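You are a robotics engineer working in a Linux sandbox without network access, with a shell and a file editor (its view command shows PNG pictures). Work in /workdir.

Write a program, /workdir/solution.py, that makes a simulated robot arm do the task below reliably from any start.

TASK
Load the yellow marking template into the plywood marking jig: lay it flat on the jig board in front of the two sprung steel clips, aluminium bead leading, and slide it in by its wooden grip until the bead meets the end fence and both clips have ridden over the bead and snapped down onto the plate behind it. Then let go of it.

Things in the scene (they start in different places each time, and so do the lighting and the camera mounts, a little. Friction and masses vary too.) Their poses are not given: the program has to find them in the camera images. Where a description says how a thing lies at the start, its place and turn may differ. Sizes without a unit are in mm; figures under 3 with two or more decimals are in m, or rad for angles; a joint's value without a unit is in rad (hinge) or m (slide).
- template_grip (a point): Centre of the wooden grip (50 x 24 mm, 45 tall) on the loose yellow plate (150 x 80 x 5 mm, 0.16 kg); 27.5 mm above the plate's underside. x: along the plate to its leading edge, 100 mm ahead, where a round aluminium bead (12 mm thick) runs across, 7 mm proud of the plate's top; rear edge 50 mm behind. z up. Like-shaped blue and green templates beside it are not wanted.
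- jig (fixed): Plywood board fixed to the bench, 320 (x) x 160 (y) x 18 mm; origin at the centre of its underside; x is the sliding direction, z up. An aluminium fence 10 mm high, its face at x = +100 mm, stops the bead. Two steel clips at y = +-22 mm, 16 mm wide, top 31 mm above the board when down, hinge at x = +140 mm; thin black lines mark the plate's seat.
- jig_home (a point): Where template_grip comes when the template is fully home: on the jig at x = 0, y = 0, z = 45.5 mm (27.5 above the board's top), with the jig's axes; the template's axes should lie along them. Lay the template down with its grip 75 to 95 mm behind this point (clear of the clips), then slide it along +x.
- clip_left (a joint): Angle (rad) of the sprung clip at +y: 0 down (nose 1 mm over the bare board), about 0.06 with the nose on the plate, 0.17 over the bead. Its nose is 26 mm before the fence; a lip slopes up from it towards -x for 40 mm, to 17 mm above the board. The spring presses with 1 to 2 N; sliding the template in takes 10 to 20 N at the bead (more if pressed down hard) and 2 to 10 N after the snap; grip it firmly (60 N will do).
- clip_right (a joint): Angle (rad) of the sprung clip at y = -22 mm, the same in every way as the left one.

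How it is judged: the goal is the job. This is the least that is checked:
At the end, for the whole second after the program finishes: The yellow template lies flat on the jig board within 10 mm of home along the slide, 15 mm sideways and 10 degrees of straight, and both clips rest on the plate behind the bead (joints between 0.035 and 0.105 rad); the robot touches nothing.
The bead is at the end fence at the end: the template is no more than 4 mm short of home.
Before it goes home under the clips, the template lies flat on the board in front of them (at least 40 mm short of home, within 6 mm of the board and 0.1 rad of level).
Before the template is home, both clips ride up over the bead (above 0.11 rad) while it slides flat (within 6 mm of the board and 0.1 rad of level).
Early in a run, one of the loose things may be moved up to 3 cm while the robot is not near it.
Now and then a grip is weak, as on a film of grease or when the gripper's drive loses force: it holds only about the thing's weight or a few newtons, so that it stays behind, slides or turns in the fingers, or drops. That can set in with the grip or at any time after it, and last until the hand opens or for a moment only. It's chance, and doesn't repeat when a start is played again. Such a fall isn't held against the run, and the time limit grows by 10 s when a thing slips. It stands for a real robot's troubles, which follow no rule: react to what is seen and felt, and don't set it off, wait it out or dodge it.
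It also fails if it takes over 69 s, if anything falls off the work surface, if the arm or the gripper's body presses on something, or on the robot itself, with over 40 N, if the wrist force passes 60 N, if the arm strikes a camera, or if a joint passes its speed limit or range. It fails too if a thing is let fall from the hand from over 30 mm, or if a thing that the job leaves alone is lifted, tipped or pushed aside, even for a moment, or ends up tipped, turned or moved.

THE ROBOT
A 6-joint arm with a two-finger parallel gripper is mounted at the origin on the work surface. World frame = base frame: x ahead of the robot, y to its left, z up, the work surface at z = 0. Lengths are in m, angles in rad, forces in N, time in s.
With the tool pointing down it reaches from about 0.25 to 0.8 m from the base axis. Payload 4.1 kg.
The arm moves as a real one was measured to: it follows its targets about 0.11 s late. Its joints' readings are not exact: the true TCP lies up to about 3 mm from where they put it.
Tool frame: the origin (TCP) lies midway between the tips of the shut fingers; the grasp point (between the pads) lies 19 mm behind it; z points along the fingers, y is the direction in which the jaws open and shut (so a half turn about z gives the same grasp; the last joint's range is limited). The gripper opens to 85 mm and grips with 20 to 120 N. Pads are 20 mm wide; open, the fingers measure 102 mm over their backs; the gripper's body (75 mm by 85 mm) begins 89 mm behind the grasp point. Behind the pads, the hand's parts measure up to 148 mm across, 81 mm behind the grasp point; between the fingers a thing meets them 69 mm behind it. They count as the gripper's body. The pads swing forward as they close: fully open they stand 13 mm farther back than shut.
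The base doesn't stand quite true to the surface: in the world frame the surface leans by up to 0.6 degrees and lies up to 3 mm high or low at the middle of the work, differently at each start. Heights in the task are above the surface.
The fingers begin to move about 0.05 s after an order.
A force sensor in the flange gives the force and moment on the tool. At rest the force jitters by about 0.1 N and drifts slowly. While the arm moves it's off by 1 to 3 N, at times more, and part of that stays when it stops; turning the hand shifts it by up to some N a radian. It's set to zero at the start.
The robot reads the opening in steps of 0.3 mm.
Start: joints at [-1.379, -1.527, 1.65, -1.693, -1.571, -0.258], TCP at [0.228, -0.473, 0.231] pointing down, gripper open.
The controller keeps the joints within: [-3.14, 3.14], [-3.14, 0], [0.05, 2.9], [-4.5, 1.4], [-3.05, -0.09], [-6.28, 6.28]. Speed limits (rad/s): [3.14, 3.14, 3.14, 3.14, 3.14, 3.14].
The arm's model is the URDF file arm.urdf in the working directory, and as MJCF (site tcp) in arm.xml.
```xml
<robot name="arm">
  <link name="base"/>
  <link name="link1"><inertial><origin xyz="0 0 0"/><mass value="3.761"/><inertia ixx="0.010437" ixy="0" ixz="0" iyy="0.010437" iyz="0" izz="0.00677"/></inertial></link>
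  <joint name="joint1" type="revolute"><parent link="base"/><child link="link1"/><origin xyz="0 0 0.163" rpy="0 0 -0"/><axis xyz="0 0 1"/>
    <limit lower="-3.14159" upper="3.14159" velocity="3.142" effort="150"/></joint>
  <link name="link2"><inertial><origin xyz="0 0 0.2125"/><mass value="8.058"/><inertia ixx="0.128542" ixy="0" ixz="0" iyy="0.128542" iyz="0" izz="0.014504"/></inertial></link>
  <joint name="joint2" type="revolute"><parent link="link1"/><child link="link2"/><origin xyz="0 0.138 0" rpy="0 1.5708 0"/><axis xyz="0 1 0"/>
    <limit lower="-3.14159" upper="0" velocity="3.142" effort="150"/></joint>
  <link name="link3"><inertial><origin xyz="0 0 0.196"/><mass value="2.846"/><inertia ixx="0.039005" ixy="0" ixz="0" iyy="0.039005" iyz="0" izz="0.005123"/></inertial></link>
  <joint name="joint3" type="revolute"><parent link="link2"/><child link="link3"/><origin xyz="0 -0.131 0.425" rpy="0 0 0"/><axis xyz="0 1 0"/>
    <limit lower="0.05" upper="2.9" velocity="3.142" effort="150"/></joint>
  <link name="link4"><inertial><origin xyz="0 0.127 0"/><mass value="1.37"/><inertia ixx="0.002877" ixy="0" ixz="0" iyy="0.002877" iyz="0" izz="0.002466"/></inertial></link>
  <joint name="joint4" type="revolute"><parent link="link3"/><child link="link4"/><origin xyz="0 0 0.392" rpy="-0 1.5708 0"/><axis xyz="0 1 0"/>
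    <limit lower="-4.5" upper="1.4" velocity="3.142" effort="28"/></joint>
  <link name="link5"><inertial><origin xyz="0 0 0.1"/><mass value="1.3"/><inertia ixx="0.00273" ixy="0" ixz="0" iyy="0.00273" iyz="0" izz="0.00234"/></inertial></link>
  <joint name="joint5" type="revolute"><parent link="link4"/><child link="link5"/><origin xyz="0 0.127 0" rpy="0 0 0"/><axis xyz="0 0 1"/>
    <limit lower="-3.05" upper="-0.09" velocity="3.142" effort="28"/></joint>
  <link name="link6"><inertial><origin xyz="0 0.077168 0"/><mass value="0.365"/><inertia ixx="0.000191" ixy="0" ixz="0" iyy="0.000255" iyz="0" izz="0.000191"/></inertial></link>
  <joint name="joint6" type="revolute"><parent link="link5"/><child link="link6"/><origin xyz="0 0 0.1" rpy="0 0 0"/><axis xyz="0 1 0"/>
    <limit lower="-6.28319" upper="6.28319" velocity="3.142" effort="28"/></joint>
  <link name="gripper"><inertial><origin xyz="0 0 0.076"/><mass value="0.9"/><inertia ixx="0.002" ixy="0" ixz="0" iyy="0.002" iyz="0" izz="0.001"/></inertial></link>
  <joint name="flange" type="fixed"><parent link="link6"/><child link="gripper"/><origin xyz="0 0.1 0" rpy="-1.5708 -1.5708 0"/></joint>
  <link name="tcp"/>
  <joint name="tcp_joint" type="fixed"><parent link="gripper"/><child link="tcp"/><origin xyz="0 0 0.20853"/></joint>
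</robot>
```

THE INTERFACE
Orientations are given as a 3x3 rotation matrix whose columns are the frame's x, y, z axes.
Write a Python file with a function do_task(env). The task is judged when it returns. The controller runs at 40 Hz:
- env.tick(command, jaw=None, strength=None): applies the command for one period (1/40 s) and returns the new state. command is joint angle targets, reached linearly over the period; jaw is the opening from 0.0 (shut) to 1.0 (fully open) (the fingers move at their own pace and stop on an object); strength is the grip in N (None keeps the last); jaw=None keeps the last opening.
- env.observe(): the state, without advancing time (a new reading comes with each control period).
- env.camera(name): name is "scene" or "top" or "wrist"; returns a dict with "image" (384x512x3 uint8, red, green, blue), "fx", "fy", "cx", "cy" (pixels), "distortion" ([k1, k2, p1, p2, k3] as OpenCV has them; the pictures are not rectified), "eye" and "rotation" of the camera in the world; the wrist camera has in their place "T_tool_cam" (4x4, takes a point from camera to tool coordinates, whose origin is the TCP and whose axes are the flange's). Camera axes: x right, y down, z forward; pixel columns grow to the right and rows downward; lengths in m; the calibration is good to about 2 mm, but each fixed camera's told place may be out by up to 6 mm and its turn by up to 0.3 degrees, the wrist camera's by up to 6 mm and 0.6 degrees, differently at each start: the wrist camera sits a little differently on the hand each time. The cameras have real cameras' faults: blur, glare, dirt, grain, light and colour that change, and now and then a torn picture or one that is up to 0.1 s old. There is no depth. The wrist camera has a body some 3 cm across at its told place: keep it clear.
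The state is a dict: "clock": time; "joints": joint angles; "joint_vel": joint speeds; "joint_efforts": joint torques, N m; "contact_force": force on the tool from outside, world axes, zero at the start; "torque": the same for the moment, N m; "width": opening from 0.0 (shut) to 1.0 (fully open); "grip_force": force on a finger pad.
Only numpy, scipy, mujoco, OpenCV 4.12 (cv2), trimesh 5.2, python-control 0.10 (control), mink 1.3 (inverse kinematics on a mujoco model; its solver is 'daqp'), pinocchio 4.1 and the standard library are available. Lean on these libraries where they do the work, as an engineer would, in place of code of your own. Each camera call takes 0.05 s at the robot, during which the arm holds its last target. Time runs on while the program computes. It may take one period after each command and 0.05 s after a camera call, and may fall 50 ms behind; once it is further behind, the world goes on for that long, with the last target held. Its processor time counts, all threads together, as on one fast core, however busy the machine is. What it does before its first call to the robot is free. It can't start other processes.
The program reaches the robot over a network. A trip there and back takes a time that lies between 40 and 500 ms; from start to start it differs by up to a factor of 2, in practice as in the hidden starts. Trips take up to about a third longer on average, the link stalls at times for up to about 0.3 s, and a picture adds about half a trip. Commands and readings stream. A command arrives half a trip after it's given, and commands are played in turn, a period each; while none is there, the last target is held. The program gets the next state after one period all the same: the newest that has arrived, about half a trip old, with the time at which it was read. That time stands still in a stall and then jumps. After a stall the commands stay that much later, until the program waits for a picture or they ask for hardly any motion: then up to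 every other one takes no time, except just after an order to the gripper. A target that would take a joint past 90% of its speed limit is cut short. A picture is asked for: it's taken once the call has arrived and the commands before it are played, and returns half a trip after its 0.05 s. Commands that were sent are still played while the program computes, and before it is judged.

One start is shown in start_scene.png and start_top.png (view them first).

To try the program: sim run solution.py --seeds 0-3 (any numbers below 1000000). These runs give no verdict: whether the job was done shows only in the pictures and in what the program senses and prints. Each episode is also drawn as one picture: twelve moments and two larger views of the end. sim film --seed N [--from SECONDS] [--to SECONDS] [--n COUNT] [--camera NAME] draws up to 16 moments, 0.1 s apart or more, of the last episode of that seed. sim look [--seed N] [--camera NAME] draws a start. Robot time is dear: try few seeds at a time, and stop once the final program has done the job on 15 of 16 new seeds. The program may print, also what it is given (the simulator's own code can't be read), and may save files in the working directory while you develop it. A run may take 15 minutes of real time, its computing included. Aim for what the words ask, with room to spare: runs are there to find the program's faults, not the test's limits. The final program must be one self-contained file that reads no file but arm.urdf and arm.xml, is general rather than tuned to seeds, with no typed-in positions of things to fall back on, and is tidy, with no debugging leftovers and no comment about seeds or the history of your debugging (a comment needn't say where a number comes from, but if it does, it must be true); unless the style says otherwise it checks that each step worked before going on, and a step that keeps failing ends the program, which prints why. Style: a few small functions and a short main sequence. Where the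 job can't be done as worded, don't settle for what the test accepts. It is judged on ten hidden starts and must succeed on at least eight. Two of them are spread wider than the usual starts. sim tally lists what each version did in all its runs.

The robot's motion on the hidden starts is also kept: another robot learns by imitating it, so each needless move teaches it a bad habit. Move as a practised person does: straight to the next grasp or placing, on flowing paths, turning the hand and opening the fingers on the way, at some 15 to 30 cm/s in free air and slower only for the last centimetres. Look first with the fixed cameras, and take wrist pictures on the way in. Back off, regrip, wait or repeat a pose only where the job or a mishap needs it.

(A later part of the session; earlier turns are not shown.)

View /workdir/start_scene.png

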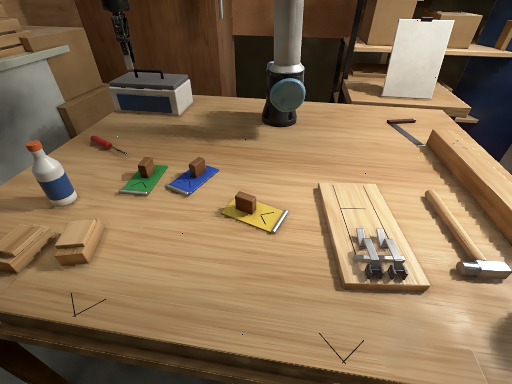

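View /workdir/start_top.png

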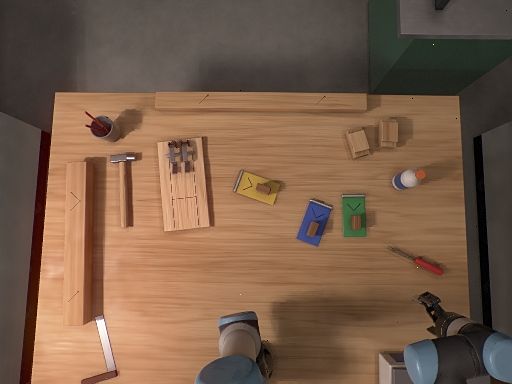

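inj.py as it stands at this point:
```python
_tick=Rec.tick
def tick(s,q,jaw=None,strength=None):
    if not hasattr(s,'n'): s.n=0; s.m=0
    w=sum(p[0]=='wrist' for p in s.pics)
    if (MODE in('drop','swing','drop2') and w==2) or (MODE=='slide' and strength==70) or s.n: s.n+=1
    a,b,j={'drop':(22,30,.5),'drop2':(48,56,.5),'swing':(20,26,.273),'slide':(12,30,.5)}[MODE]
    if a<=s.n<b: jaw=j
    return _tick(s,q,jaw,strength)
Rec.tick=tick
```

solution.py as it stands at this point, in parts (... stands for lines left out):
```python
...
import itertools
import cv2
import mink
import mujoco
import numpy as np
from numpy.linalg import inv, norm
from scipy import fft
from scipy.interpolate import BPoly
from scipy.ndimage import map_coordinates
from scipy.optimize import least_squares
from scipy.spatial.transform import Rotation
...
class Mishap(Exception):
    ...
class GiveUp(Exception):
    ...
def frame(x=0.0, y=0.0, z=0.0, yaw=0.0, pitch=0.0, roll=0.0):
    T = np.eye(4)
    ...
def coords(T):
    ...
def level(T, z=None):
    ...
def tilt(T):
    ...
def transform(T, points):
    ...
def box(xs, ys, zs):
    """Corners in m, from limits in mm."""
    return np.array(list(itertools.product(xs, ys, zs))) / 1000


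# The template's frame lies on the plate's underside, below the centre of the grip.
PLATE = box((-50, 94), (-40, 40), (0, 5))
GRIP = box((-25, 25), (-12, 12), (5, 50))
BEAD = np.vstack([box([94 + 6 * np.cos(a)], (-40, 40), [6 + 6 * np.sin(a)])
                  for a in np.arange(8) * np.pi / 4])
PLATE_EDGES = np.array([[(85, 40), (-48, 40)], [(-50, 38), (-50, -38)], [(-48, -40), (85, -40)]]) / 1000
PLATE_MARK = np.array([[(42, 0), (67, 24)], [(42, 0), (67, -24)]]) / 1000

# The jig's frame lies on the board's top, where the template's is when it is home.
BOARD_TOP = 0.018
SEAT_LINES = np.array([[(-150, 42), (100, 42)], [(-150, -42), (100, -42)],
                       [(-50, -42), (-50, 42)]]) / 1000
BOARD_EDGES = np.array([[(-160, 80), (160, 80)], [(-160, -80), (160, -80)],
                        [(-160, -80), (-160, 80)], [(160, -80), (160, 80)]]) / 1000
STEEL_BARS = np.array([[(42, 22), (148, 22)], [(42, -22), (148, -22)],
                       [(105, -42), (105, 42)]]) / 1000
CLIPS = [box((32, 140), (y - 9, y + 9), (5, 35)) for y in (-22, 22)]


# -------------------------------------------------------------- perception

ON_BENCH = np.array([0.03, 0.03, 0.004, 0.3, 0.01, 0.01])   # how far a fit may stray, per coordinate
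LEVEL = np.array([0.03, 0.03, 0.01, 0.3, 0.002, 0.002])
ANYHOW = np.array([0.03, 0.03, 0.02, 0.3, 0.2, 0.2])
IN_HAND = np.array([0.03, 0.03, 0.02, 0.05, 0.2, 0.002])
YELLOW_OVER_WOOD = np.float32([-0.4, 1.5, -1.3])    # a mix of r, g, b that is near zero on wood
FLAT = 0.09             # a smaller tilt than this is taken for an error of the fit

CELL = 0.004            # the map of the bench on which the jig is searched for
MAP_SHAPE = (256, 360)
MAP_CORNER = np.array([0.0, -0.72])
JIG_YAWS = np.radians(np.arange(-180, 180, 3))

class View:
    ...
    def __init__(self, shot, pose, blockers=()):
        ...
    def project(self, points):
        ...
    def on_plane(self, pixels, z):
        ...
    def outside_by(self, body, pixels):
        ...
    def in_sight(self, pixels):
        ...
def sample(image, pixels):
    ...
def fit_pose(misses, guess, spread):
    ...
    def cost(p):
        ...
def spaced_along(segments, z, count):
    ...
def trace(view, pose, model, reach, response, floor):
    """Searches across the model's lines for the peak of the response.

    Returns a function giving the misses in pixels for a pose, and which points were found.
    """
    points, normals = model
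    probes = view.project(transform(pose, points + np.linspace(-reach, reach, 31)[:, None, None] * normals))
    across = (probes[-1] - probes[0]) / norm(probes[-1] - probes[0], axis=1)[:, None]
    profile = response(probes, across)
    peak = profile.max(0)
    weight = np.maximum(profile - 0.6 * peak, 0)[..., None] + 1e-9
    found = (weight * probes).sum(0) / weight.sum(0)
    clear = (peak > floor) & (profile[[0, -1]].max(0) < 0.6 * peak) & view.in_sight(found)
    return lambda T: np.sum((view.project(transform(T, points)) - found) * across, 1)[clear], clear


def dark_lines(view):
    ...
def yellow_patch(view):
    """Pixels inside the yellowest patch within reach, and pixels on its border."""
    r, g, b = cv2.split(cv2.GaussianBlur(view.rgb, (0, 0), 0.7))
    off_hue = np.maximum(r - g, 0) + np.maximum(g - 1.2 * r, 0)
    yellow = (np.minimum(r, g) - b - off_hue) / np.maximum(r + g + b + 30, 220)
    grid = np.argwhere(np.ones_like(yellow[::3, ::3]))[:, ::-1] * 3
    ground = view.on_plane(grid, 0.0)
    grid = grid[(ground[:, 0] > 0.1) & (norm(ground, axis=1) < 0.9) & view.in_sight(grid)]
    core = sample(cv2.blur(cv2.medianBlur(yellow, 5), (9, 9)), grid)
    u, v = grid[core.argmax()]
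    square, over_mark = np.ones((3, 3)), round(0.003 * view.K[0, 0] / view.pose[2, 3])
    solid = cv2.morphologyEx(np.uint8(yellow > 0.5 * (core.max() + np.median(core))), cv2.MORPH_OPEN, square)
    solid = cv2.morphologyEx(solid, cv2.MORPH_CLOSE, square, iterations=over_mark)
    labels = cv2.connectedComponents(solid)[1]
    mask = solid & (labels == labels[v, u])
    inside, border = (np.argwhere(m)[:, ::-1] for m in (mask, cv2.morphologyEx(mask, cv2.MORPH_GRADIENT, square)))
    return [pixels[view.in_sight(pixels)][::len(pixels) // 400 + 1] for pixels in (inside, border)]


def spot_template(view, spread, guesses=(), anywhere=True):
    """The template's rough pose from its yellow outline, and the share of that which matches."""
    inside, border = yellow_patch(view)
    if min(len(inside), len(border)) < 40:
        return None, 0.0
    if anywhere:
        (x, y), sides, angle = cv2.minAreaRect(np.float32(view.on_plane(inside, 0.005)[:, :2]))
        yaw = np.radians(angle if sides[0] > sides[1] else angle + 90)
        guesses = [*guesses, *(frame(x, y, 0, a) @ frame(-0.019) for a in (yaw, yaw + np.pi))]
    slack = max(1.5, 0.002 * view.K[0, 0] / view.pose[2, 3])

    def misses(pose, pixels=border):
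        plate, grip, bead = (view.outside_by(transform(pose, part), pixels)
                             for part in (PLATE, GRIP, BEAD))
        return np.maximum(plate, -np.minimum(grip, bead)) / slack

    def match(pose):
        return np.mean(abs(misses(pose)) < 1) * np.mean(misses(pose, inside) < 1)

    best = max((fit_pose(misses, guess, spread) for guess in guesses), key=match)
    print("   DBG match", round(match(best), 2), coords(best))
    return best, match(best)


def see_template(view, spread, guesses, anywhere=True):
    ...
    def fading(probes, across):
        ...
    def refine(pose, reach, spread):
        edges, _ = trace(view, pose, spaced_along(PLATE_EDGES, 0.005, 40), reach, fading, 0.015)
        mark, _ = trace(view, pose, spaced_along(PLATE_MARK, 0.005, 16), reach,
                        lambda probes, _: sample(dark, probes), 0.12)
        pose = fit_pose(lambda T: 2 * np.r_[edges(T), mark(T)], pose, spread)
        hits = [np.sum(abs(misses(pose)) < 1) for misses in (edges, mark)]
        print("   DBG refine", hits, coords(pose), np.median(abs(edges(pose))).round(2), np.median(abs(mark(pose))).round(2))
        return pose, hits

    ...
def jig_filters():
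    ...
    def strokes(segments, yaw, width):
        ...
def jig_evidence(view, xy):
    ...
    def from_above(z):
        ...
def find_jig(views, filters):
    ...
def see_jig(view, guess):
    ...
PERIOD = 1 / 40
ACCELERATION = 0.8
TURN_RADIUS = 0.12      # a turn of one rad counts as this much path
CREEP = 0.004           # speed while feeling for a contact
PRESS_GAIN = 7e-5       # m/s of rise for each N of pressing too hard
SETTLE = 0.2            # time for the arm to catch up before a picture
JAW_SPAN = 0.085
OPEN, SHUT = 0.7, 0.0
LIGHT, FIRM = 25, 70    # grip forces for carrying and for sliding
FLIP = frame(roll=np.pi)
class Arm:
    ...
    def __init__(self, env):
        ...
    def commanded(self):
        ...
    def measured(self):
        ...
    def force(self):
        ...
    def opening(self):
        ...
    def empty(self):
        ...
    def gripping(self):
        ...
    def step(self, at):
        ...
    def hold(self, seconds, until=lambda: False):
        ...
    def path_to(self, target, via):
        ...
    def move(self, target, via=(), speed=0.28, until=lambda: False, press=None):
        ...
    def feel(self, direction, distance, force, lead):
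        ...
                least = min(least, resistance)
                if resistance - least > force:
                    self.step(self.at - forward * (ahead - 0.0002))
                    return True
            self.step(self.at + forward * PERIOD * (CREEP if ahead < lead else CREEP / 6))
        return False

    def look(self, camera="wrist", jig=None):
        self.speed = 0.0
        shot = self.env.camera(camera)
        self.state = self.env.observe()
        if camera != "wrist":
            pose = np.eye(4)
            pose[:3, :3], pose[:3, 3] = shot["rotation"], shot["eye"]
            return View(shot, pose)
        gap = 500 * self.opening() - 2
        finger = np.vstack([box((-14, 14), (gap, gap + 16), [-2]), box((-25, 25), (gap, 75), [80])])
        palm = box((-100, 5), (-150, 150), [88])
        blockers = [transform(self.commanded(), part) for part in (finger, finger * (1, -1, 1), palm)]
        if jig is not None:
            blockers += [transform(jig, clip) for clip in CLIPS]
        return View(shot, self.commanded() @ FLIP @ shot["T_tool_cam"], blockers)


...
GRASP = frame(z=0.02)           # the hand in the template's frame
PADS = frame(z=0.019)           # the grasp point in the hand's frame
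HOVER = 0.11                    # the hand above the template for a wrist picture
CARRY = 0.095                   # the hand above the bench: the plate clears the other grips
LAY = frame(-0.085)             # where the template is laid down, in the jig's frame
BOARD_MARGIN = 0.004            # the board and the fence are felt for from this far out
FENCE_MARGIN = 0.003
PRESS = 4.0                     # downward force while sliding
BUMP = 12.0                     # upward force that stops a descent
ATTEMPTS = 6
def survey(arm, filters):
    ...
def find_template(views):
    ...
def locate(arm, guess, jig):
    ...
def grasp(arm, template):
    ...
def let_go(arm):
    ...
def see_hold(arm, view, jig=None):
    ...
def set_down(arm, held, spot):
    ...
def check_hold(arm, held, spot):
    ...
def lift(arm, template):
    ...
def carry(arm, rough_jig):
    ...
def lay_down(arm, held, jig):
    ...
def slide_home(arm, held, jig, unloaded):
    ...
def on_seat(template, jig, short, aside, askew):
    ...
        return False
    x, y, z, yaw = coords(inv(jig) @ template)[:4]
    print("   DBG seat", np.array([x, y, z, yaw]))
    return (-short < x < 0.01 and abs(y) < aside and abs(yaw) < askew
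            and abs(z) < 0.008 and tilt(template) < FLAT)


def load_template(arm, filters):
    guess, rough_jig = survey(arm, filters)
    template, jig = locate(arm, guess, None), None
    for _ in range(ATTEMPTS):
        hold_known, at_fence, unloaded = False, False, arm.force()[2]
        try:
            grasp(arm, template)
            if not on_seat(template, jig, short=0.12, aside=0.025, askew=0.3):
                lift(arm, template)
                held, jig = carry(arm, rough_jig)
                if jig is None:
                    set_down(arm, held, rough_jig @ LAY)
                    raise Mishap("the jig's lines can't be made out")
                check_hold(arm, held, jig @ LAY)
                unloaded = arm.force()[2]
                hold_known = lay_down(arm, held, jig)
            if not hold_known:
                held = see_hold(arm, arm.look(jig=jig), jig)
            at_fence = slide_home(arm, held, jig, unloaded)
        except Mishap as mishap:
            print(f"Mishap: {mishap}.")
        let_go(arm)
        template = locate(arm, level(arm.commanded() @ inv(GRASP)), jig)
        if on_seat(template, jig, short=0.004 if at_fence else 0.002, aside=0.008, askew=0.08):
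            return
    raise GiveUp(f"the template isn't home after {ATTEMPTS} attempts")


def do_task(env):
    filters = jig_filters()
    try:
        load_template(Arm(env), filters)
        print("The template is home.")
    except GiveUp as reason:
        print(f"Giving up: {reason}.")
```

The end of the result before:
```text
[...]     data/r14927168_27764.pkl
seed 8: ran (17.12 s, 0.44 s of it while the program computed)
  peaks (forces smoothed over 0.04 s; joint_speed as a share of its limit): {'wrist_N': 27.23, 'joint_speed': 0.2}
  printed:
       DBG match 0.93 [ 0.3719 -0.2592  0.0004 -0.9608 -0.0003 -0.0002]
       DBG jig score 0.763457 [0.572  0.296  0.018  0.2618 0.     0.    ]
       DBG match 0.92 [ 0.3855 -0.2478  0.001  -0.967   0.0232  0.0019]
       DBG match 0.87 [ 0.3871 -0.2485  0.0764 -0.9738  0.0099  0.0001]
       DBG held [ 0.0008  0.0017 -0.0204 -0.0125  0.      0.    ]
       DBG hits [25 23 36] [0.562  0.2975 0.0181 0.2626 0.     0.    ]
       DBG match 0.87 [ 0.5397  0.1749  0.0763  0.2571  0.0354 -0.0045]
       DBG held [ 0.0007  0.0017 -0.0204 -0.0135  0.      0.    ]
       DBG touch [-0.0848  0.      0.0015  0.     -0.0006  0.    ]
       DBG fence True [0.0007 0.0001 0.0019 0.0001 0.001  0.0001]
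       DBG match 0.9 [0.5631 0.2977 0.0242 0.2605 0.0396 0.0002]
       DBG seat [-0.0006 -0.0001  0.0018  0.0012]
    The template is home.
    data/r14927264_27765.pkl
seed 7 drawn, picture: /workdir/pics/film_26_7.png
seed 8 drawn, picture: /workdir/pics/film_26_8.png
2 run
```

```bash
cd /workdir; python3 show.py data/r14927168_27764.pkl 10 20 >/dev/null; sed -i "s/'swing':(20,26,.273)/'swing':(20,22,.285)/" inj.py; m=swing; (cat solution.py rec.py; echo "MODE='$m'"; cat inj.py) > dev_$m.py; sim run dev_$m.py --seeds 4,8 | grep -v 'DBG refine'
```

View /workdir/p.png

```text
seed 4: ran (20.87 s, 0.58 s of it while the program computed)
  peaks (forces smoothed over 0.04 s; joint_speed as a share of its limit): {'wrist_N': 26.63, 'joint_speed': 0.19}
  printed:
       DBG match 0.97 [ 0.5274 -0.0705 -0.0001 -0.1396 -0.0001  0.0016]
       DBG jig score 0.7665399 [ 0.604   0.192   0.018  -0.1571  0.      0.    ]
       DBG match 0.95 [ 0.5295 -0.069  -0.0007 -0.1462  0.0199 -0.002 ]
       DBG match 0.88 [ 0.5309 -0.0692  0.071  -0.1433 -0.0298  0.0001]
       DBG held [ 0.0003 -0.     -0.0218  0.0038  0.      0.    ]
       DBG hits [26 23 36] [ 0.6075  0.1899  0.0168 -0.1506  0.      0.    ]
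       DBG match 0.89 [ 0.5228  0.0937  0.0655 -0.1531 -0.0134  0.    ]
       DBG held [-0.0002  0.0001 -0.029   0.0045  0.      0.    ]
    Mishap: the template slipped in the fingers.
       DBG match 0.94 [ 0.5225  0.2028  0.0192 -0.1484  0.0385 -0.0063]
       DBG seat [-0.0866  0.     -0.0008  0.0065]
       DBG seat [-0.0866  0.     -0.0008  0.0065]
       DBG match 0.9 [ 0.5236  0.2025  0.0162 -0.1403 -0.026   0.    ]
       DBG held [ 0.0013 -0.0004 -0.0189  0.0055  0.      0.    ]
       DBG fence True [0.002  0.0001 0.0006 0.0002 0.0007 0.0001]
       DBG match 0.91 [ 0.6086  0.1906  0.0183 -0.1513  0.0363  0.0028]
       DBG seat [ 0.0005  0.0006 -0.0007  0.0014]
    The template is home.
    data/r14952571_29214.pkl
seed 8: ran (17.47 s, 0.44 s of it while the program computed)
  peaks (forces smoothed over 0.04 s; joint_speed as a share of its limit): {'wrist_N': 26.47, 'joint_speed': 0.2}
  printed:
       DBG match 0.93 [ 0.3719 -0.2592  0.0004 -0.9608 -0.0003 -0.0002]
       DBG jig score 0.763457 [0.572  0.296  0.018  0.2618 0.     0.    ]
       DBG match 0.92 [ 0.3855 -0.2478  0.001  -0.967   0.0232  0.0019]
       DBG match 0.87 [ 0.3871 -0.2485  0.0764 -0.9738  0.0099  0.0001]
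       DBG held [ 0.0008  0.0017 -0.0204 -0.0125  0.      0.    ]
       DBG hits [25 24 36] [0.562  0.2975 0.0181 0.2626 0.     0.    ]
       DBG match 0.88 [0.5387 0.1752 0.0733 0.2564 0.059  0.0001]
       DBG held [ 0.      0.0019 -0.0248 -0.0098  0.      0.    ]
       DBG touch [-0.0847  0.      0.      0.     -0.0012  0.    ]
       DBG fence True [-0.0002  0.0001  0.0006  0.0001  0.0005  0.    ]
       DBG match 0.92 [0.5631 0.2978 0.0237 0.2633 0.0336 0.003 ]
       DBG seat [-0.0005 -0.0001  0.0017  0.0014]
    The template is home.
    data/r14948650_29215.pkl
seed 4 drawn, picture: /workdir/pics/film_28_4.png
seed 8 drawn, picture: /workdir/pics/film_28_8.png
2 run
```

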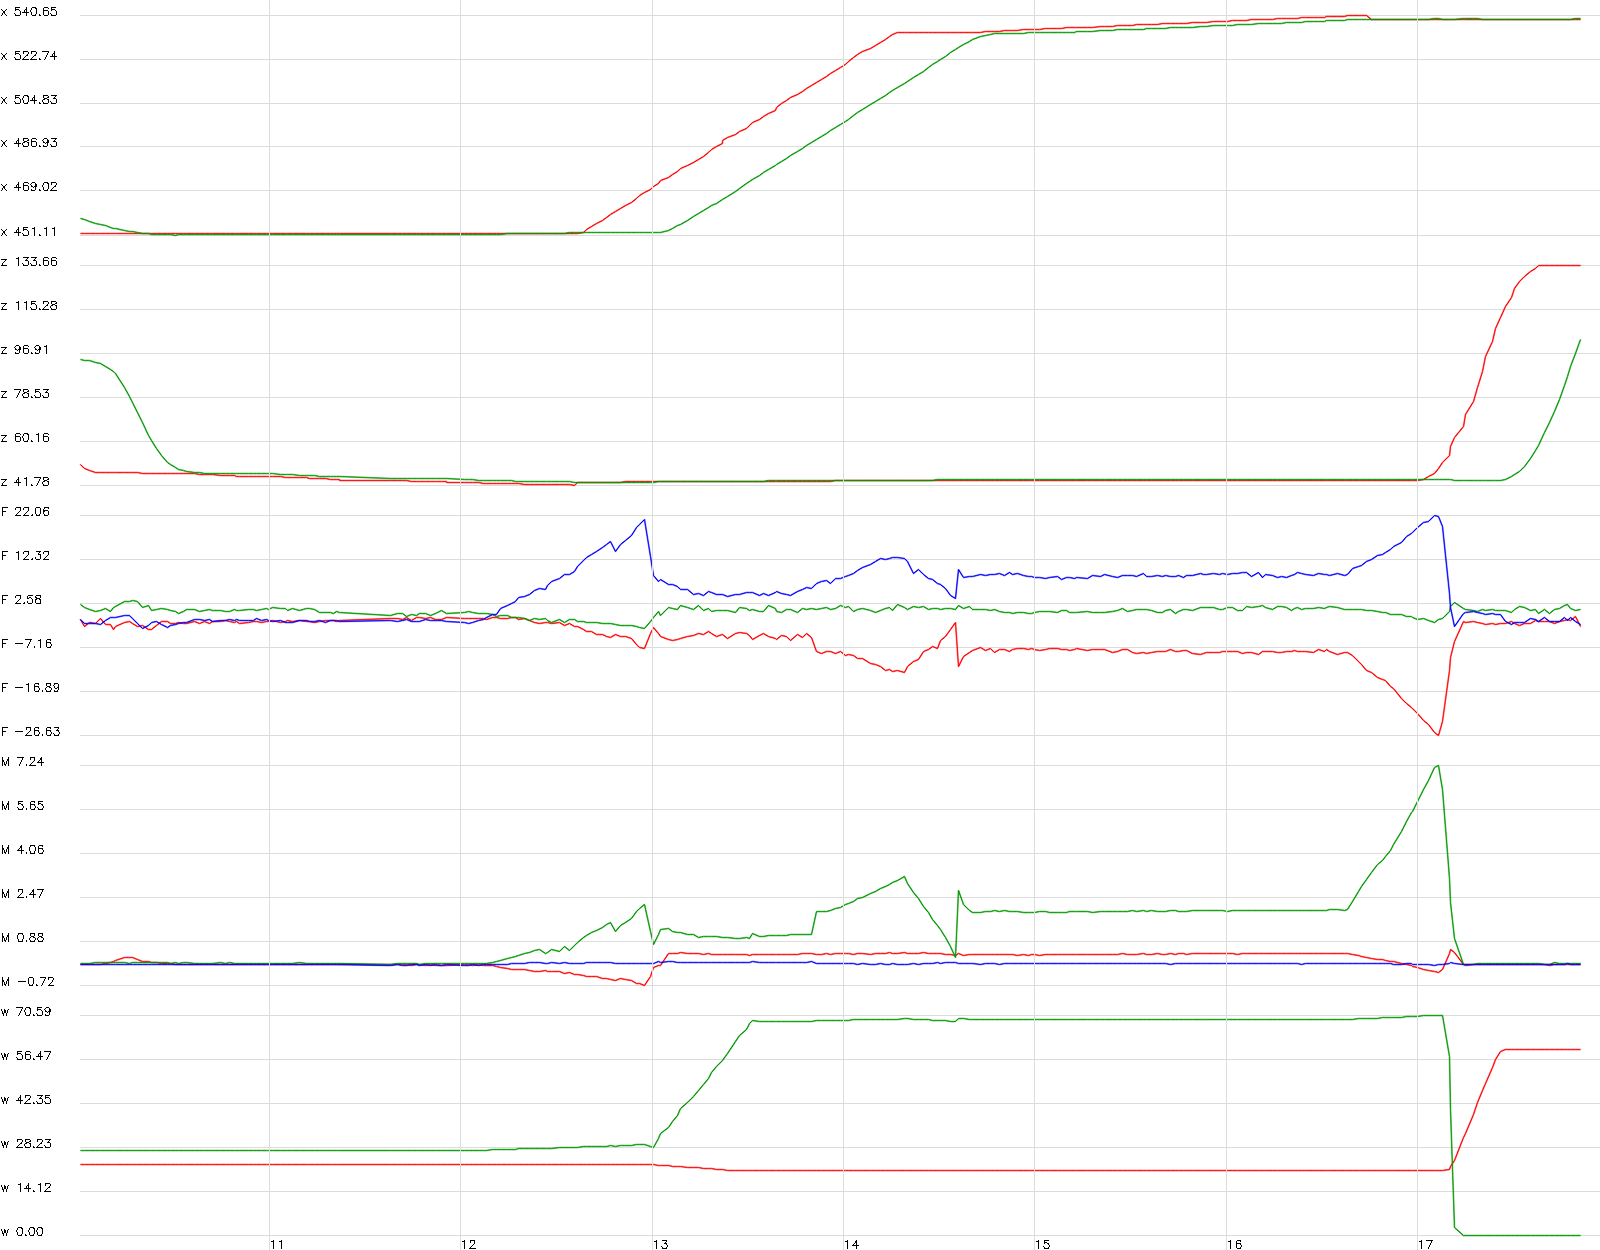

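```bash
cd /workdir; cp solution.py dbg_solution.py; python3 - <<'E'
s=''.join(l for l in open('solution.py') if 'DBG' not in l)
s=s.replace('''            return
    raise GiveUp(f"the template isn't''','''            return coords(inv(jig) @ template)
    raise GiveUp(f"the template isn't''')
s=s.replace('''def load_template(arm, filters):
''','''def load_template(arm, filters):
    """The whole job; returns how the template finally lies in the jig's frame."""
''')
s=s.replace('''        load_template(Arm(env), filters)
        print("The template is home.")
''','''        x, y, _, yaw, _, _ = load_template(Arm(env), filters)
        print(f"The template is home, off by {1000 * x:.1f} mm along the slide, "
              f"{1000 * y:.1f} mm sideways and {np.degrees(yaw):.1f} degrees.")
''')
s=s.replace('''ON_BENCH = np.array([0.03, 0.03, 0.004, 0.3, 0.01, 0.01])   # how far a fit may stray, per coordinate
''','''# How far a fit may stray from its guess in x, y, z, yaw, pitch and roll.
ON_BENCH = np.array([0.03, 0.03, 0.004, 0.3, 0.01, 0.01])
''').replace("YELLOW_OVER_WOOD = ","\nYELLOW_OVER_WOOD = ")
s=s.replace('''    solid = cv2.morphologyEx(np.uint8(yellow > 0.5 * (core.max() + np.median(core))), cv2.MORPH_OPEN, square)
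''','''    solid = np.uint8(yellow > (core.max() + np.median(core)) / 2)
    solid = cv2.morphologyEx(solid, cv2.MORPH_OPEN, square)
''').replace('''    inside, border = (np.argwhere(m)[:, ::-1] for m in (mask, cv2.morphologyEx(mask, cv2.MORPH_GRADIENT, square)))
''','''    rim = cv2.morphologyEx(mask, cv2.MORPH_GRADIENT, square)
    inside, border = np.argwhere(mask)[:, ::-1], np.argwhere(rim)[:, ::-1]
''').replace('''    probes = view.project(transform(pose, points + np.linspace(-reach, reach, 31)[:, None, None] * normals))
''','''    offsets = np.linspace(-reach, reach, 31)[:, None, None] * normals
    probes = view.project(transform(pose, points + offsets))
''').replace('''PLATE_EDGES = np.array([[(85, 40), (-48, 40)], [(-50, 38), (-50, -38)], [(-48, -40), (85, -40)]]) / 1000''','''PLATE_EDGES = np.array([[(85, 40), (-48, 40)], [(-50, 38), (-50, -38)],
                        [(-48, -40), (85, -40)]]) / 1000''')
s=s.replace('''    if min(len(inside), len(border)) < 40:
        return None, 0.0''','''    if min(len(inside), len(border)) < 40:
        return None, 0.0''')
s=s.replace('''        pose = fit_pose(lambda T: 2 * np.r_[edges(T), mark(T)], pose, spread)
        hits = [np.sum(abs(misses(pose)) < 1) for misses in (edges, mark)]
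        return pose, hits
''','''        pose = fit_pose(lambda T: 2 * np.r_[edges(T), mark(T)], pose, spread)
        return pose, [np.sum(abs(misses(pose)) < 1) for misses in (edges, mark)]
''')
s=s.replace('''    def look(self, camera="wrist", jig=None):
''','''    def look(self, camera="wrist", jig=None):
        """A view; in the wrist camera's, the hand and the jig's clips count as blockers."""
''')
open('solution.py','w').write(s)
E
sed -n '75,600p' solution.py; wc -l solution.py
```

```text
CLIPS = [box((32, 140), (y - 9, y + 9), (5, 35)) for y in (-22, 22)]


# -------------------------------------------------------------- perception

# How far a fit may stray from its guess in x, y, z, yaw, pitch and roll.
ON_BENCH = np.array([0.03, 0.03, 0.004, 0.3, 0.01, 0.01])
LEVEL = np.array([0.03, 0.03, 0.01, 0.3, 0.002, 0.002])
ANYHOW = np.array([0.03, 0.03, 0.02, 0.3, 0.2, 0.2])
IN_HAND = np.array([0.03, 0.03, 0.02, 0.05, 0.2, 0.002])

YELLOW_OVER_WOOD = np.float32([-0.4, 1.5, -1.3])    # a mix of r, g, b that is near zero on wood
FLAT = 0.09             # a smaller tilt than this is taken for an error of the fit

CELL = 0.004            # the map of the bench on which the jig is searched for
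MAP_SHAPE = (256, 360)
MAP_CORNER = np.array([0.0, -0.72])
JIG_YAWS = np.radians(np.arange(-180, 180, 3))


class View:
    """An undistorted picture, colour-balanced on the bench's wood, with its camera's pose.

    blockers are convex bodies, as corners in the world, that may hide the template.
    """

    def __init__(self, shot, pose, blockers=()):
        self.pose, self.blockers = pose, blockers
        self.K = np.array([[shot["fx"], 0, shot["cx"]], [0, shot["fy"], shot["cy"]], [0, 0, 1]])
        self.rgb = cv2.undistort(shot["image"], self.K, np.asarray(shot["distortion"])).astype("f4")
        pixels = self.rgb[::4, ::4].reshape(-1, 3)
        r, g, b = pixels.T
        wood = (r >= g) & (g > b) & (r > 1.2 * b) & (r > 50)
        if wood.any():
            self.rgb *= np.float32((200, 160, 115) / (np.median(pixels[wood], 0) + 1))

    def project(self, points):
        rays = (points - self.pose[:3, 3]) @ self.pose[:3, :3] @ self.K.T
        return rays[..., :2] / np.maximum(rays[..., 2:], 1e-3)

    def on_plane(self, pixels, z):
        rays = np.c_[pixels, np.ones(len(pixels))] @ inv(self.K).T @ self.pose[:3, :3].T
        return self.pose[:3, 3] + rays * (z - self.pose[2, 3]) / rays[:, 2:]

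    def outside_by(self, body, pixels):
        """Signed distance of the pixels from a convex body's silhouette, negative inside."""
        corners = self.project(body)
        hull = corners[cv2.convexHull(np.float32(corners), returnPoints=False)[:, 0]]
        side = np.roll(hull, -1, 0) - hull
        normal = side[:, ::-1] * (1, -1) / (np.hypot(*side.T)[:, None] + 1e-9)
        return (pixels @ normal.T - np.sum(hull * normal, 1)).max(1)

    def in_sight(self, pixels):
        """Which of the pixels lie in the picture and clear of the blockers."""
        clear = ((pixels > 4) & (pixels < np.subtract(self.rgb.shape[1::-1], 5))).all(1)
        for body in self.blockers:
            clear &= self.outside_by(body, pixels) > 1
        return clear


def sample(image, pixels):
    return map_coordinates(image, [pixels[..., 1], pixels[..., 0]], order=1)


def fit_pose(misses, guess, spread):
    """The pose near the guess that makes the misses small, ignoring outliers."""
    def cost(p):
        r = misses(guess @ frame(*p * spread))
        return np.r_[np.sign(r) * np.sqrt(np.log1p(r ** 2)), 2 * p]
    return guess @ frame(*least_squares(cost, np.zeros(6), max_nfev=20, ftol=1e-3).x * spread)


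def spaced_along(segments, z, count):
    """Points along the segments at height z, and the unit normals to their right."""
    points = np.vstack([np.linspace((*a, z), (*b, z), count + 4)[2:-2] for a, b in segments])
    along = np.diff(segments, axis=1)[:, 0]
    normals = np.c_[along[:, 1], -along[:, 0], np.zeros(len(along))] / norm(along, axis=1)[:, None]
    return points, np.repeat(normals, count, 0)


def trace(view, pose, model, reach, response, floor):
    """Searches across the model's lines for the peak of the response.

    Returns a function giving the misses in pixels for a pose, and which points were found.
    """
    points, normals = model
    offsets = np.linspace(-reach, reach, 31)[:, None, None] * normals
    probes = view.project(transform(pose, points + offsets))
    across = (probes[-1] - probes[0]) / norm(probes[-1] - probes[0], axis=1)[:, None]
    profile = response(probes, across)
    peak = profile.max(0)
    weight = np.maximum(profile - 0.6 * peak, 0)[..., None] + 1e-9
    found = (weight * probes).sum(0) / weight.sum(0)
    clear = (peak > floor) & (profile[[0, -1]].max(0) < 0.6 * peak) & view.in_sight(found)
    return lambda T: np.sum((view.project(transform(T, points)) - found) * across, 1)[clear], clear


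def dark_lines(view):
    grey = cv2.GaussianBlur(np.log(view.rgb.sum(2) + 30), (0, 0), 0.8)
    return cv2.morphologyEx(grey, cv2.MORPH_BLACKHAT, np.ones((7, 7)))


def yellow_patch(view):
    """Pixels inside the yellowest patch within reach, and pixels on its border."""
    r, g, b = cv2.split(cv2.GaussianBlur(view.rgb, (0, 0), 0.7))
    off_hue = np.maximum(r - g, 0) + np.maximum(g - 1.2 * r, 0)
    yellow = (np.minimum(r, g) - b - off_hue) / np.maximum(r + g + b + 30, 220)
    grid = np.argwhere(np.ones_like(yellow[::3, ::3]))[:, ::-1] * 3
    ground = view.on_plane(grid, 0.0)
    grid = grid[(ground[:, 0] > 0.1) & (norm(ground, axis=1) < 0.9) & view.in_sight(grid)]
    core = sample(cv2.blur(cv2.medianBlur(yellow, 5), (9, 9)), grid)
    u, v = grid[core.argmax()]
    square, over_mark = np.ones((3, 3)), round(0.003 * view.K[0, 0] / view.pose[2, 3])
    solid = np.uint8(yellow > (core.max() + np.median(core)) / 2)
    solid = cv2.morphologyEx(solid, cv2.MORPH_OPEN, square)
    solid = cv2.morphologyEx(solid, cv2.MORPH_CLOSE, square, iterations=over_mark)
    labels = cv2.connectedComponents(solid)[1]
    mask = solid & (labels == labels[v, u])
    rim = cv2.morphologyEx(mask, cv2.MORPH_GRADIENT, square)
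    inside, border = np.argwhere(mask)[:, ::-1], np.argwhere(rim)[:, ::-1]
    return [pixels[view.in_sight(pixels)][::len(pixels) // 400 + 1] for pixels in (inside, border)]


def spot_template(view, spread, guesses=(), anywhere=True):
    """The template's rough pose from its yellow outline, and the share of that which matches."""
    inside, border = yellow_patch(view)
    if min(len(inside), len(border)) < 40:
        return None, 0.0
    if anywhere:
        (x, y), sides, angle = cv2.minAreaRect(np.float32(view.on_plane(inside, 0.005)[:, :2]))
        yaw = np.radians(angle if sides[0] > sides[1] else angle + 90)
        guesses = [*guesses, *(frame(x, y, 0, a) @ frame(-0.019) for a in (yaw, yaw + np.pi))]
    slack = max(1.5, 0.002 * view.K[0, 0] / view.pose[2, 3])

    def misses(pose, pixels=border):
        plate, grip, bead = (view.outside_by(transform(pose, part), pixels)
                             for part in (PLATE, GRIP, BEAD))
        return np.maximum(plate, -np.minimum(grip, bead)) / slack

    def match(pose):
        return np.mean(abs(misses(pose)) < 1) * np.mean(misses(pose, inside) < 1)

    best = max((fit_pose(misses, guess, spread) for guess in guesses), key=match)
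    return best, match(best)


def see_template(view, spread, guesses, anywhere=True):
    """The template's pose in a wrist view, from its edges and its black mark, or None."""
    pose, match = spot_template(view, spread, guesses, anywhere)
    if match < 0.3:
        return None
    dark = dark_lines(view)
    smooth = cv2.GaussianBlur(view.rgb, (0, 0), 0.8)
    yellow = smooth @ YELLOW_OVER_WOOD / cv2.blur(smooth.sum(2) + 30, (15, 15))

    def fading(probes, across):
        return sample(yellow, probes - across) - sample(yellow, probes + across)

    def refine(pose, reach, spread):
        edges, _ = trace(view, pose, spaced_along(PLATE_EDGES, 0.005, 40), reach, fading, 0.015)
        mark, _ = trace(view, pose, spaced_along(PLATE_MARK, 0.005, 16), reach,
                        lambda probes, _: sample(dark, probes), 0.12)
        pose = fit_pose(lambda T: 2 * np.r_[edges(T), mark(T)], pose, spread)
        return pose, [np.sum(abs(misses(pose)) < 1) for misses in (edges, mark)]

    pose, hits = refine(pose, 0.006, spread)
    if tilt(pose) > FLAT:
        return pose if match > 0.55 or sum(hits) > 60 else None
    pose, hits = refine(level(pose), 0.004, LEVEL)
    return level(pose) if hits[0] >= 25 and sum(hits) >= 35 else None


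def jig_filters():
    """For each yaw, the spectra of the jig's steel and of its edges' directions, from above."""
    def strokes(segments, yaw, width):
        canvas = np.zeros(MAP_SHAPE, "u1")
        cells = segments @ frame(yaw=yaw)[:2, :2].T / CELL + np.divide(MAP_SHAPE, 2)
        cv2.polylines(canvas, np.int32(cells[..., ::-1] * 16), False, 255, width, cv2.LINE_AA, 4)
        return fft.ifftshift(canvas / canvas.sum())

    lines = np.vstack([SEAT_LINES, BOARD_EDGES])
    lengthwise = lines[:, 0, 1] == lines[:, 1, 1]
    filters = []
    for yaw in JIG_YAWS:
        steel = strokes(STEEL_BARS, yaw, 3) - strokes(STEEL_BARS, yaw, 19)
        edges = 0.7 * strokes(lines[lengthwise], yaw, 1) - 0.3 * strokes(lines[~lengthwise], yaw, 1)
        layers = [0.8 * steel, -np.cos(2 * yaw) * edges, -np.sin(2 * yaw) * edges]
        filters.append(fft.rfft2(np.float32(layers)).conj())
    return filters


def jig_evidence(view, xy):
    """Maps over the bench of where the view shows steel, and of the direction of its edges."""
    def from_above(z):
        pixels = view.project(np.dstack([xy, np.full(MAP_SHAPE, z)]))
        return cv2.remap(view.rgb, np.float32(pixels), None, cv2.INTER_LINEAR) + 10

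    r, g, b = cv2.split(from_above(BOARD_TOP + 0.02))
    painted = cv2.dilate(np.maximum(g, b) / r, np.ones((3, 3))) > 1.4
    steel = np.clip(4 * (b / r - 0.62), 0, 1) * ~painted
    gx, gy = np.gradient(cv2.GaussianBlur(np.log(from_above(BOARD_TOP).sum(2)), (0, 0), 0.6))
    strength = gx ** 2 + gy ** 2 + 0.02 ** 2
    return np.float32([steel, (gx ** 2 - gy ** 2) / strength, 2 * gx * gy / strength])


def find_jig(views, filters):
    """The jig's rough pose in the fixed cameras' views, or None if nothing looks like it."""
    xy = np.stack(np.mgrid[:MAP_SHAPE[0], :MAP_SHAPE[1]], -1) * CELL + MAP_CORNER
    evidence = fft.rfft2(np.mean([jig_evidence(view, xy) for view in views], 0))
    reachable = abs(norm(xy, axis=2) - 0.55) < 0.3
    best, jig = 0.4, None
    for yaw, spectra in zip(JIG_YAWS, filters):
        score = fft.irfft2((evidence * spectra).sum(0)) * reachable
        if score.max() > best:
            best, jig = score.max(), frame(*xy.reshape(-1, 2)[score.argmax()], BOARD_TOP, yaw)
    return jig


def see_jig(view, guess):
    """The jig's pose from its black seat lines in a wrist view, or None if they aren't there."""
    dark, model = dark_lines(view), spaced_along(SEAT_LINES, 0.0, 36)
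    broad = cv2.GaussianBlur(np.minimum(dark, 0.3), (0, 0), 1.5)
    shifts = box(range(-26, 27, 2), range(-26, 27, 2), [0])
    best = -1
    for turn in np.radians(np.arange(-6, 7)):
        turned = guess @ frame(yaw=turn)
        score = sample(broad, view.project(transform(turned, model[0] + shifts[:, None]))).sum(1)
        if score.max() > best:
            best, jig = score.max(), turned @ frame(*shifts[score.argmax()])

    for reach in (0.005, 0.003):
        misses, clear = trace(view, jig, model, reach, lambda probes, _: sample(dark, probes), 0.12)
        jig = level(fit_pose(lambda T: 3 * misses(T), jig, LEVEL))
    hits = np.bincount(np.flatnonzero(clear)[abs(misses(jig)) < 0.7] // 36, minlength=3)
    return jig if hits.min() >= 8 else None


# ------------------------------------------------------------------ motion

PERIOD = 1 / 40
ACCELERATION = 0.8
TURN_RADIUS = 0.12      # a turn of one rad counts as this much path
CREEP = 0.004           # speed while feeling for a contact
PRESS_GAIN = 7e-5       # m/s of rise for each N of pressing too hard
SETTLE = 0.2            # time for the arm to catch up before a picture
JAW_SPAN = 0.085
OPEN, SHUT = 0.7, 0.0
LIGHT, FIRM = 25, 70    # grip forces for carrying and for sliding
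FLIP = frame(roll=np.pi)


class Arm:
    """Moves the hand: a frame at the TCP, with z up and x towards the wrist camera."""

    def __init__(self, env):
        self.env = env
        self.model = mink.Configuration(mujoco.MjModel.from_xml_path("arm.xml"))
        self.task = mink.FrameTask("tcp", "site", position_cost=1.0, orientation_cost=0.3)
        self.state = env.observe()
        self.joints = np.array(self.state["joints"])
        self.at = coords(self.measured())
        self.speed, self.jaw, self.strength, self.squeeze = 0.0, OPEN, LIGHT, LIGHT

    def commanded(self):
        return frame(*self.at)

    def measured(self):
        self.model.update(np.array(self.state["joints"]))
        return self.model.get_transform_frame_to_world("tcp", "site").as_matrix() @ FLIP

    def force(self):
        return np.array(self.state["contact_force"])

    def opening(self):
        return self.state["width"] * JAW_SPAN

    def empty(self):
        return self.opening() < 0.012

    def gripping(self):
        return not self.empty() and self.state["grip_force"] > LIGHT / 2

    def step(self, at):
        self.model.update(self.joints)
        self.task.set_target(mink.SE3.from_matrix(frame(*at) @ FLIP))
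        for _ in range(2):
            change = mink.solve_ik(self.model, [self.task], 1.0, "daqp", 1e-9)
            self.model.integrate_inplace(change, 1.0)
        self.at, self.joints = at, self.model.q
        self.squeeze = min(self.squeeze + 2, self.strength)     # a sudden squeeze jolts the wrist
        self.state = self.env.tick(self.joints, self.jaw, self.squeeze)

    def hold(self, seconds, until=lambda: False):
        self.speed = 0.0
        for _ in range(round(seconds / PERIOD)):
            self.step(self.at)
            if until():
                return

    def path_to(self, target, via):
        """A Bezier curve of hand coordinates, turning so that the last joint stays in range."""
        goal = coords(target)
        turn = (goal[3] - self.at[3] + np.pi) % (2 * np.pi) - np.pi
        if abs(self.at[3] + turn) < np.pi + 0.5 or abs(turn) < 0.5:
            goal[3] = self.at[3] + turn
        u = np.linspace(0, 1, 100)
        points = BPoly(np.array([self.at[:3], *via, goal[:3]])[:, None], [0, 1])(u)
        return np.c_[points, self.at[3:] + np.outer(u * u * (3 - 2 * u), goal[3:] - self.at[3:])]

    def move(self, target, via=(), speed=0.28, until=lambda: False, press=None):
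        """Moves to the target; False if until() cut it short. press is a vertical force to keep."""
        path = self.path_to(target, via)
        strides = np.diff(path, axis=0) * np.repeat([1, TURN_RADIUS], 3)
        along = np.r_[0, np.cumsum(norm(strides, axis=1))]
        gain, done = ACCELERATION * PERIOD, 0.0
        while done < along[-1]:
            stoppable = np.sqrt(gain ** 2 / 4 + 2 * ACCELERATION * (along[-1] - done)) - gain / 2
            self.speed = max(min(self.speed + gain, speed, stoppable), CREEP)
            done += self.speed * PERIOD
            at = np.array([np.interp(done, along, column) for column in path.T])
            if press is not None:
                at[2] = self.at[2] + PRESS_GAIN * (self.force()[2] - press) * PERIOD
            self.step(at)
            if until():
                self.speed = 0.0
                return False
        return True

    def feel(self, direction, distance, force, lead):
        """Creeps on until the resistance has risen by force, then eases off; False if it doesn't.

        The arm is stiff and its readings come late, so the force is bounded by keeping
        the command no more than about lead ahead of the measured hand.
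        """
        forward, start, least = np.r_[direction, 0, 0, 0], self.at, np.inf
        while (self.at - start) @ forward < distance:
            ahead = (self.at[:3] - self.measured()[:3, 3]) @ direction
            if ahead < lead + 0.001:
                resistance = -self.force() @ direction
                least = min(least, resistance)
                if resistance - least > force:
                    self.step(self.at - forward * (ahead - 0.0002))
                    return True
            self.step(self.at + forward * PERIOD * (CREEP if ahead < lead else CREEP / 6))
        return False

    def look(self, camera="wrist", jig=None):
        """A view; in the wrist camera's, the hand and the jig's clips count as blockers."""
        self.speed = 0.0
        shot = self.env.camera(camera)
        self.state = self.env.observe()
        if camera != "wrist":
            pose = np.eye(4)
            pose[:3, :3], pose[:3, 3] = shot["rotation"], shot["eye"]
            return View(shot, pose)
        gap = 500 * self.opening() - 2
        finger = np.vstack([box((-14, 14), (gap, gap + 16), [-2]), box((-25, 25), (gap, 75), [80])])
        palm = box((-100, 5), (-150, 150), [88])
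        blockers = [transform(self.commanded(), part) for part in (finger, finger * (1, -1, 1), palm)]
        if jig is not None:
            blockers += [transform(jig, clip) for clip in CLIPS]
        return View(shot, self.commanded() @ FLIP @ shot["T_tool_cam"], blockers)


# ---------------------------------------------------------------- the task

GRASP = frame(z=0.02)           # the hand in the template's frame
PADS = frame(z=0.019)           # the grasp point in the hand's frame
HOVER = 0.11                    # the hand above the template for a wrist picture
CARRY = 0.095                   # the hand above the bench: the plate clears the other grips
LAY = frame(-0.085)             # where the template is laid down, in the jig's frame
BOARD_MARGIN = 0.004            # the board and the fence are felt for from this far out
FENCE_MARGIN = 0.003
PRESS = 4.0                     # downward force while sliding
BUMP = 12.0                     # upward force that stops a descent
ATTEMPTS = 6


def survey(arm, filters):
    """Rough poses of the template and the jig, from the fixed cameras."""
    for _ in range(3):
        views = [arm.look("top"), arm.look("scene")]
        template, jig = find_template(views), find_jig(views, filters)
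        if template is not None and jig is not None:
            return template, jig
    raise GiveUp(f"the fixed cameras don't show the {'jig' if jig is None else 'template'}")


def find_template(views):
    """The template's rough pose in the first of the fixed cameras' views that shows it well."""
    spotted = (spot_template(view, ON_BENCH) for view in views)
    return next((pose for pose, match in spotted if match > 0.7), None)


def locate(arm, guess, jig):
    """Hovers over the guess and returns the template's pose as the wrist camera sees it."""
    for _ in range(4):
        arm.move(level(guess, np.clip(guess[2, 3], 0, 0.04) + HOVER))
        arm.hold(SETTLE)
        seen = see_template(arm.look(jig=jig), ANYHOW, [guess])
        if seen is None:
            seen = find_template(arm.look(camera) for camera in ("scene", "top"))
        elif norm((seen - guess)[:2, 3]) < 0.05 and abs(coords(inv(guess) @ seen)[3]) < 0.6:
            return seen
        guess = guess if seen is None else seen
    raise GiveUp("the template can't be found")


def grasp(arm, template):
    if tilt(template) > 0.8:
        raise GiveUp("the template has fallen over")
    arm.move(template @ GRASP, via=[(template @ GRASP @ frame(z=0.06))[:3, 3]], speed=0.2)
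    arm.jaw = SHUT
    arm.hold(1.5, until=lambda: arm.empty() or arm.gripping() and arm.opening() < 0.028)
    if not arm.gripping() or arm.opening() > 0.028:
        raise Mishap("the fingers didn't take hold of the grip")


def let_go(arm):
    arm.jaw, arm.strength = OPEN, LIGHT
    arm.hold(0.25)


def see_hold(arm, view, jig=None):
    """The template's pose in the hand's frame, or None if it can't be made out."""
    if arm.empty():
        raise Mishap("the template slipped out of the fingers")
    hand = arm.commanded()
    swung = [hand @ PADS @ frame(pitch=angle) @ inv(GRASP @ PADS) for angle in (0, 0.4, 0.8)]
    seen = see_template(view, IN_HAND, swung, anywhere=False)
    if seen is None:
        seen = see_template(arm.look(jig=jig), IN_HAND, swung, anywhere=False)
    return None if seen is None else inv(hand) @ seen


def set_down(arm, held, spot):
    """Lowers the template onto the spot; if it hangs nose down, it swings flat as it lands."""
    x, _, z = (GRASP @ PADS if held is None else inv(held) @ PADS)[:3, 3]
    target = spot @ frame(x, 0, z + BOARD_MARGIN) @ inv(PADS)
    if norm(target[:2, 3] - arm.at[:2]) > 0.04:
        hanging = 0.085 if held is None else -transform(held, PLATE)[:, 2].min()
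        height = max(hanging + 0.06, CARRY)
        arm.move(level(target, height), via=[(*arm.at[:2], height)], speed=0.2, until=arm.empty)
    unloaded = arm.force()[2]
    arm.move(target, speed=0.08, until=lambda: arm.empty() or arm.force()[2] > unloaded + BUMP)


def check_hold(arm, held, spot):
    """If the template has slipped, sets it down on the spot for a fresh grip."""
    if (held is None or not arm.gripping() or tilt(held) > FLAT
            or norm((GRASP @ held)[[0, 2], 3]) > 0.007):
        set_down(arm, held, spot)
        raise Mishap("the template slipped in the fingers")


def lift(arm, template):
    arm.move(level(template, CARRY + max(template[2, 3], 0)), until=arm.empty)
    check_hold(arm, see_hold(arm, arm.look()), template)


def carry(arm, rough_jig):
    """Carries the template to the jig's near side, where one picture shows them both."""
    side = np.copysign(0.11, (inv(rough_jig) @ arm.commanded())[1, 3])
    if not arm.move(level(rough_jig @ frame(-0.065, side), CARRY), until=arm.empty):
        raise Mishap("the template dropped on the way")
    arm.hold(SETTLE)
    for _ in range(3):
        view = arm.look()
        jig = see_jig(view, rough_jig)
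        if jig is not None:
            break
    return see_hold(arm, view), jig


def lay_down(arm, held, jig):
    """Lays the template on the board; True if that was felt at the expected height."""
    target, unloaded = jig @ LAY @ frame(z=BOARD_MARGIN) @ inv(held), arm.force()[2]
    over = (*target[:2, 3], arm.at[2])
    if not arm.move(target, via=[over, over], speed=0.2,
                    until=lambda: arm.empty() or arm.force()[2] > unloaded + BUMP):
        raise Mishap("the template slipped on the way down")
    # The force is enough to turn a slightly tilted plate flat in the light grip.
    if not arm.feel(np.array([0, 0, -1]), 3 * BOARD_MARGIN, force=11, lead=0.0012):
        raise Mishap("the board wasn't felt")
    return abs((inv(jig) @ arm.measured() @ held)[2, 3]) < 0.0025


def slide_home(arm, held, jig, unloaded):
    """Slides the bead under the clips; True if the fence was felt."""
    if held is None or tilt(held) > FLAT:
        raise Mishap("the template doesn't lie flat in the hand")
    arm.strength = FIRM
    reached = (inv(jig) @ arm.commanded() @ held)[0, 3]
    target = jig @ frame(max(reached, -FENCE_MARGIN)) @ inv(held)
    if not arm.move(target, speed=0.05, press=unloaded + PRESS,
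                    until=lambda: not arm.gripping() or norm(arm.force()) > 40):
        raise Mishap("the template jammed" if arm.gripping() else "the grip gave way in the slide")
    felt = arm.feel(jig[:3, 0], 3 * FENCE_MARGIN, force=5, lead=0.0018)
    return felt


def on_seat(template, jig, short, aside, askew):
    """Does the template lie flat on the board, within these limits of home?"""
    if jig is None:
        return False
    x, y, z, yaw = coords(inv(jig) @ template)[:4]
    return (-short < x < 0.01 and abs(y) < aside and abs(yaw) < askew
            and abs(z) < 0.008 and tilt(template) < FLAT)


def load_template(arm, filters):
    """The whole job; returns how the template finally lies in the jig's frame."""
    guess, rough_jig = survey(arm, filters)
    template, jig = locate(arm, guess, None), None
    for _ in range(ATTEMPTS):
        hold_known, at_fence, unloaded = False, False, arm.force()[2]
        try:
            grasp(arm, template)
            if not on_seat(template, jig, short=0.12, aside=0.025, askew=0.3):
                lift(arm, template)
                held, jig = carry(arm, rough_jig)
                if jig is None:
                    set_down(arm, held, rough_jig @ LAY)
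                    raise Mishap("the jig's lines can't be made out")
                check_hold(arm, held, jig @ LAY)
                unloaded = arm.force()[2]
621 solution.py
```

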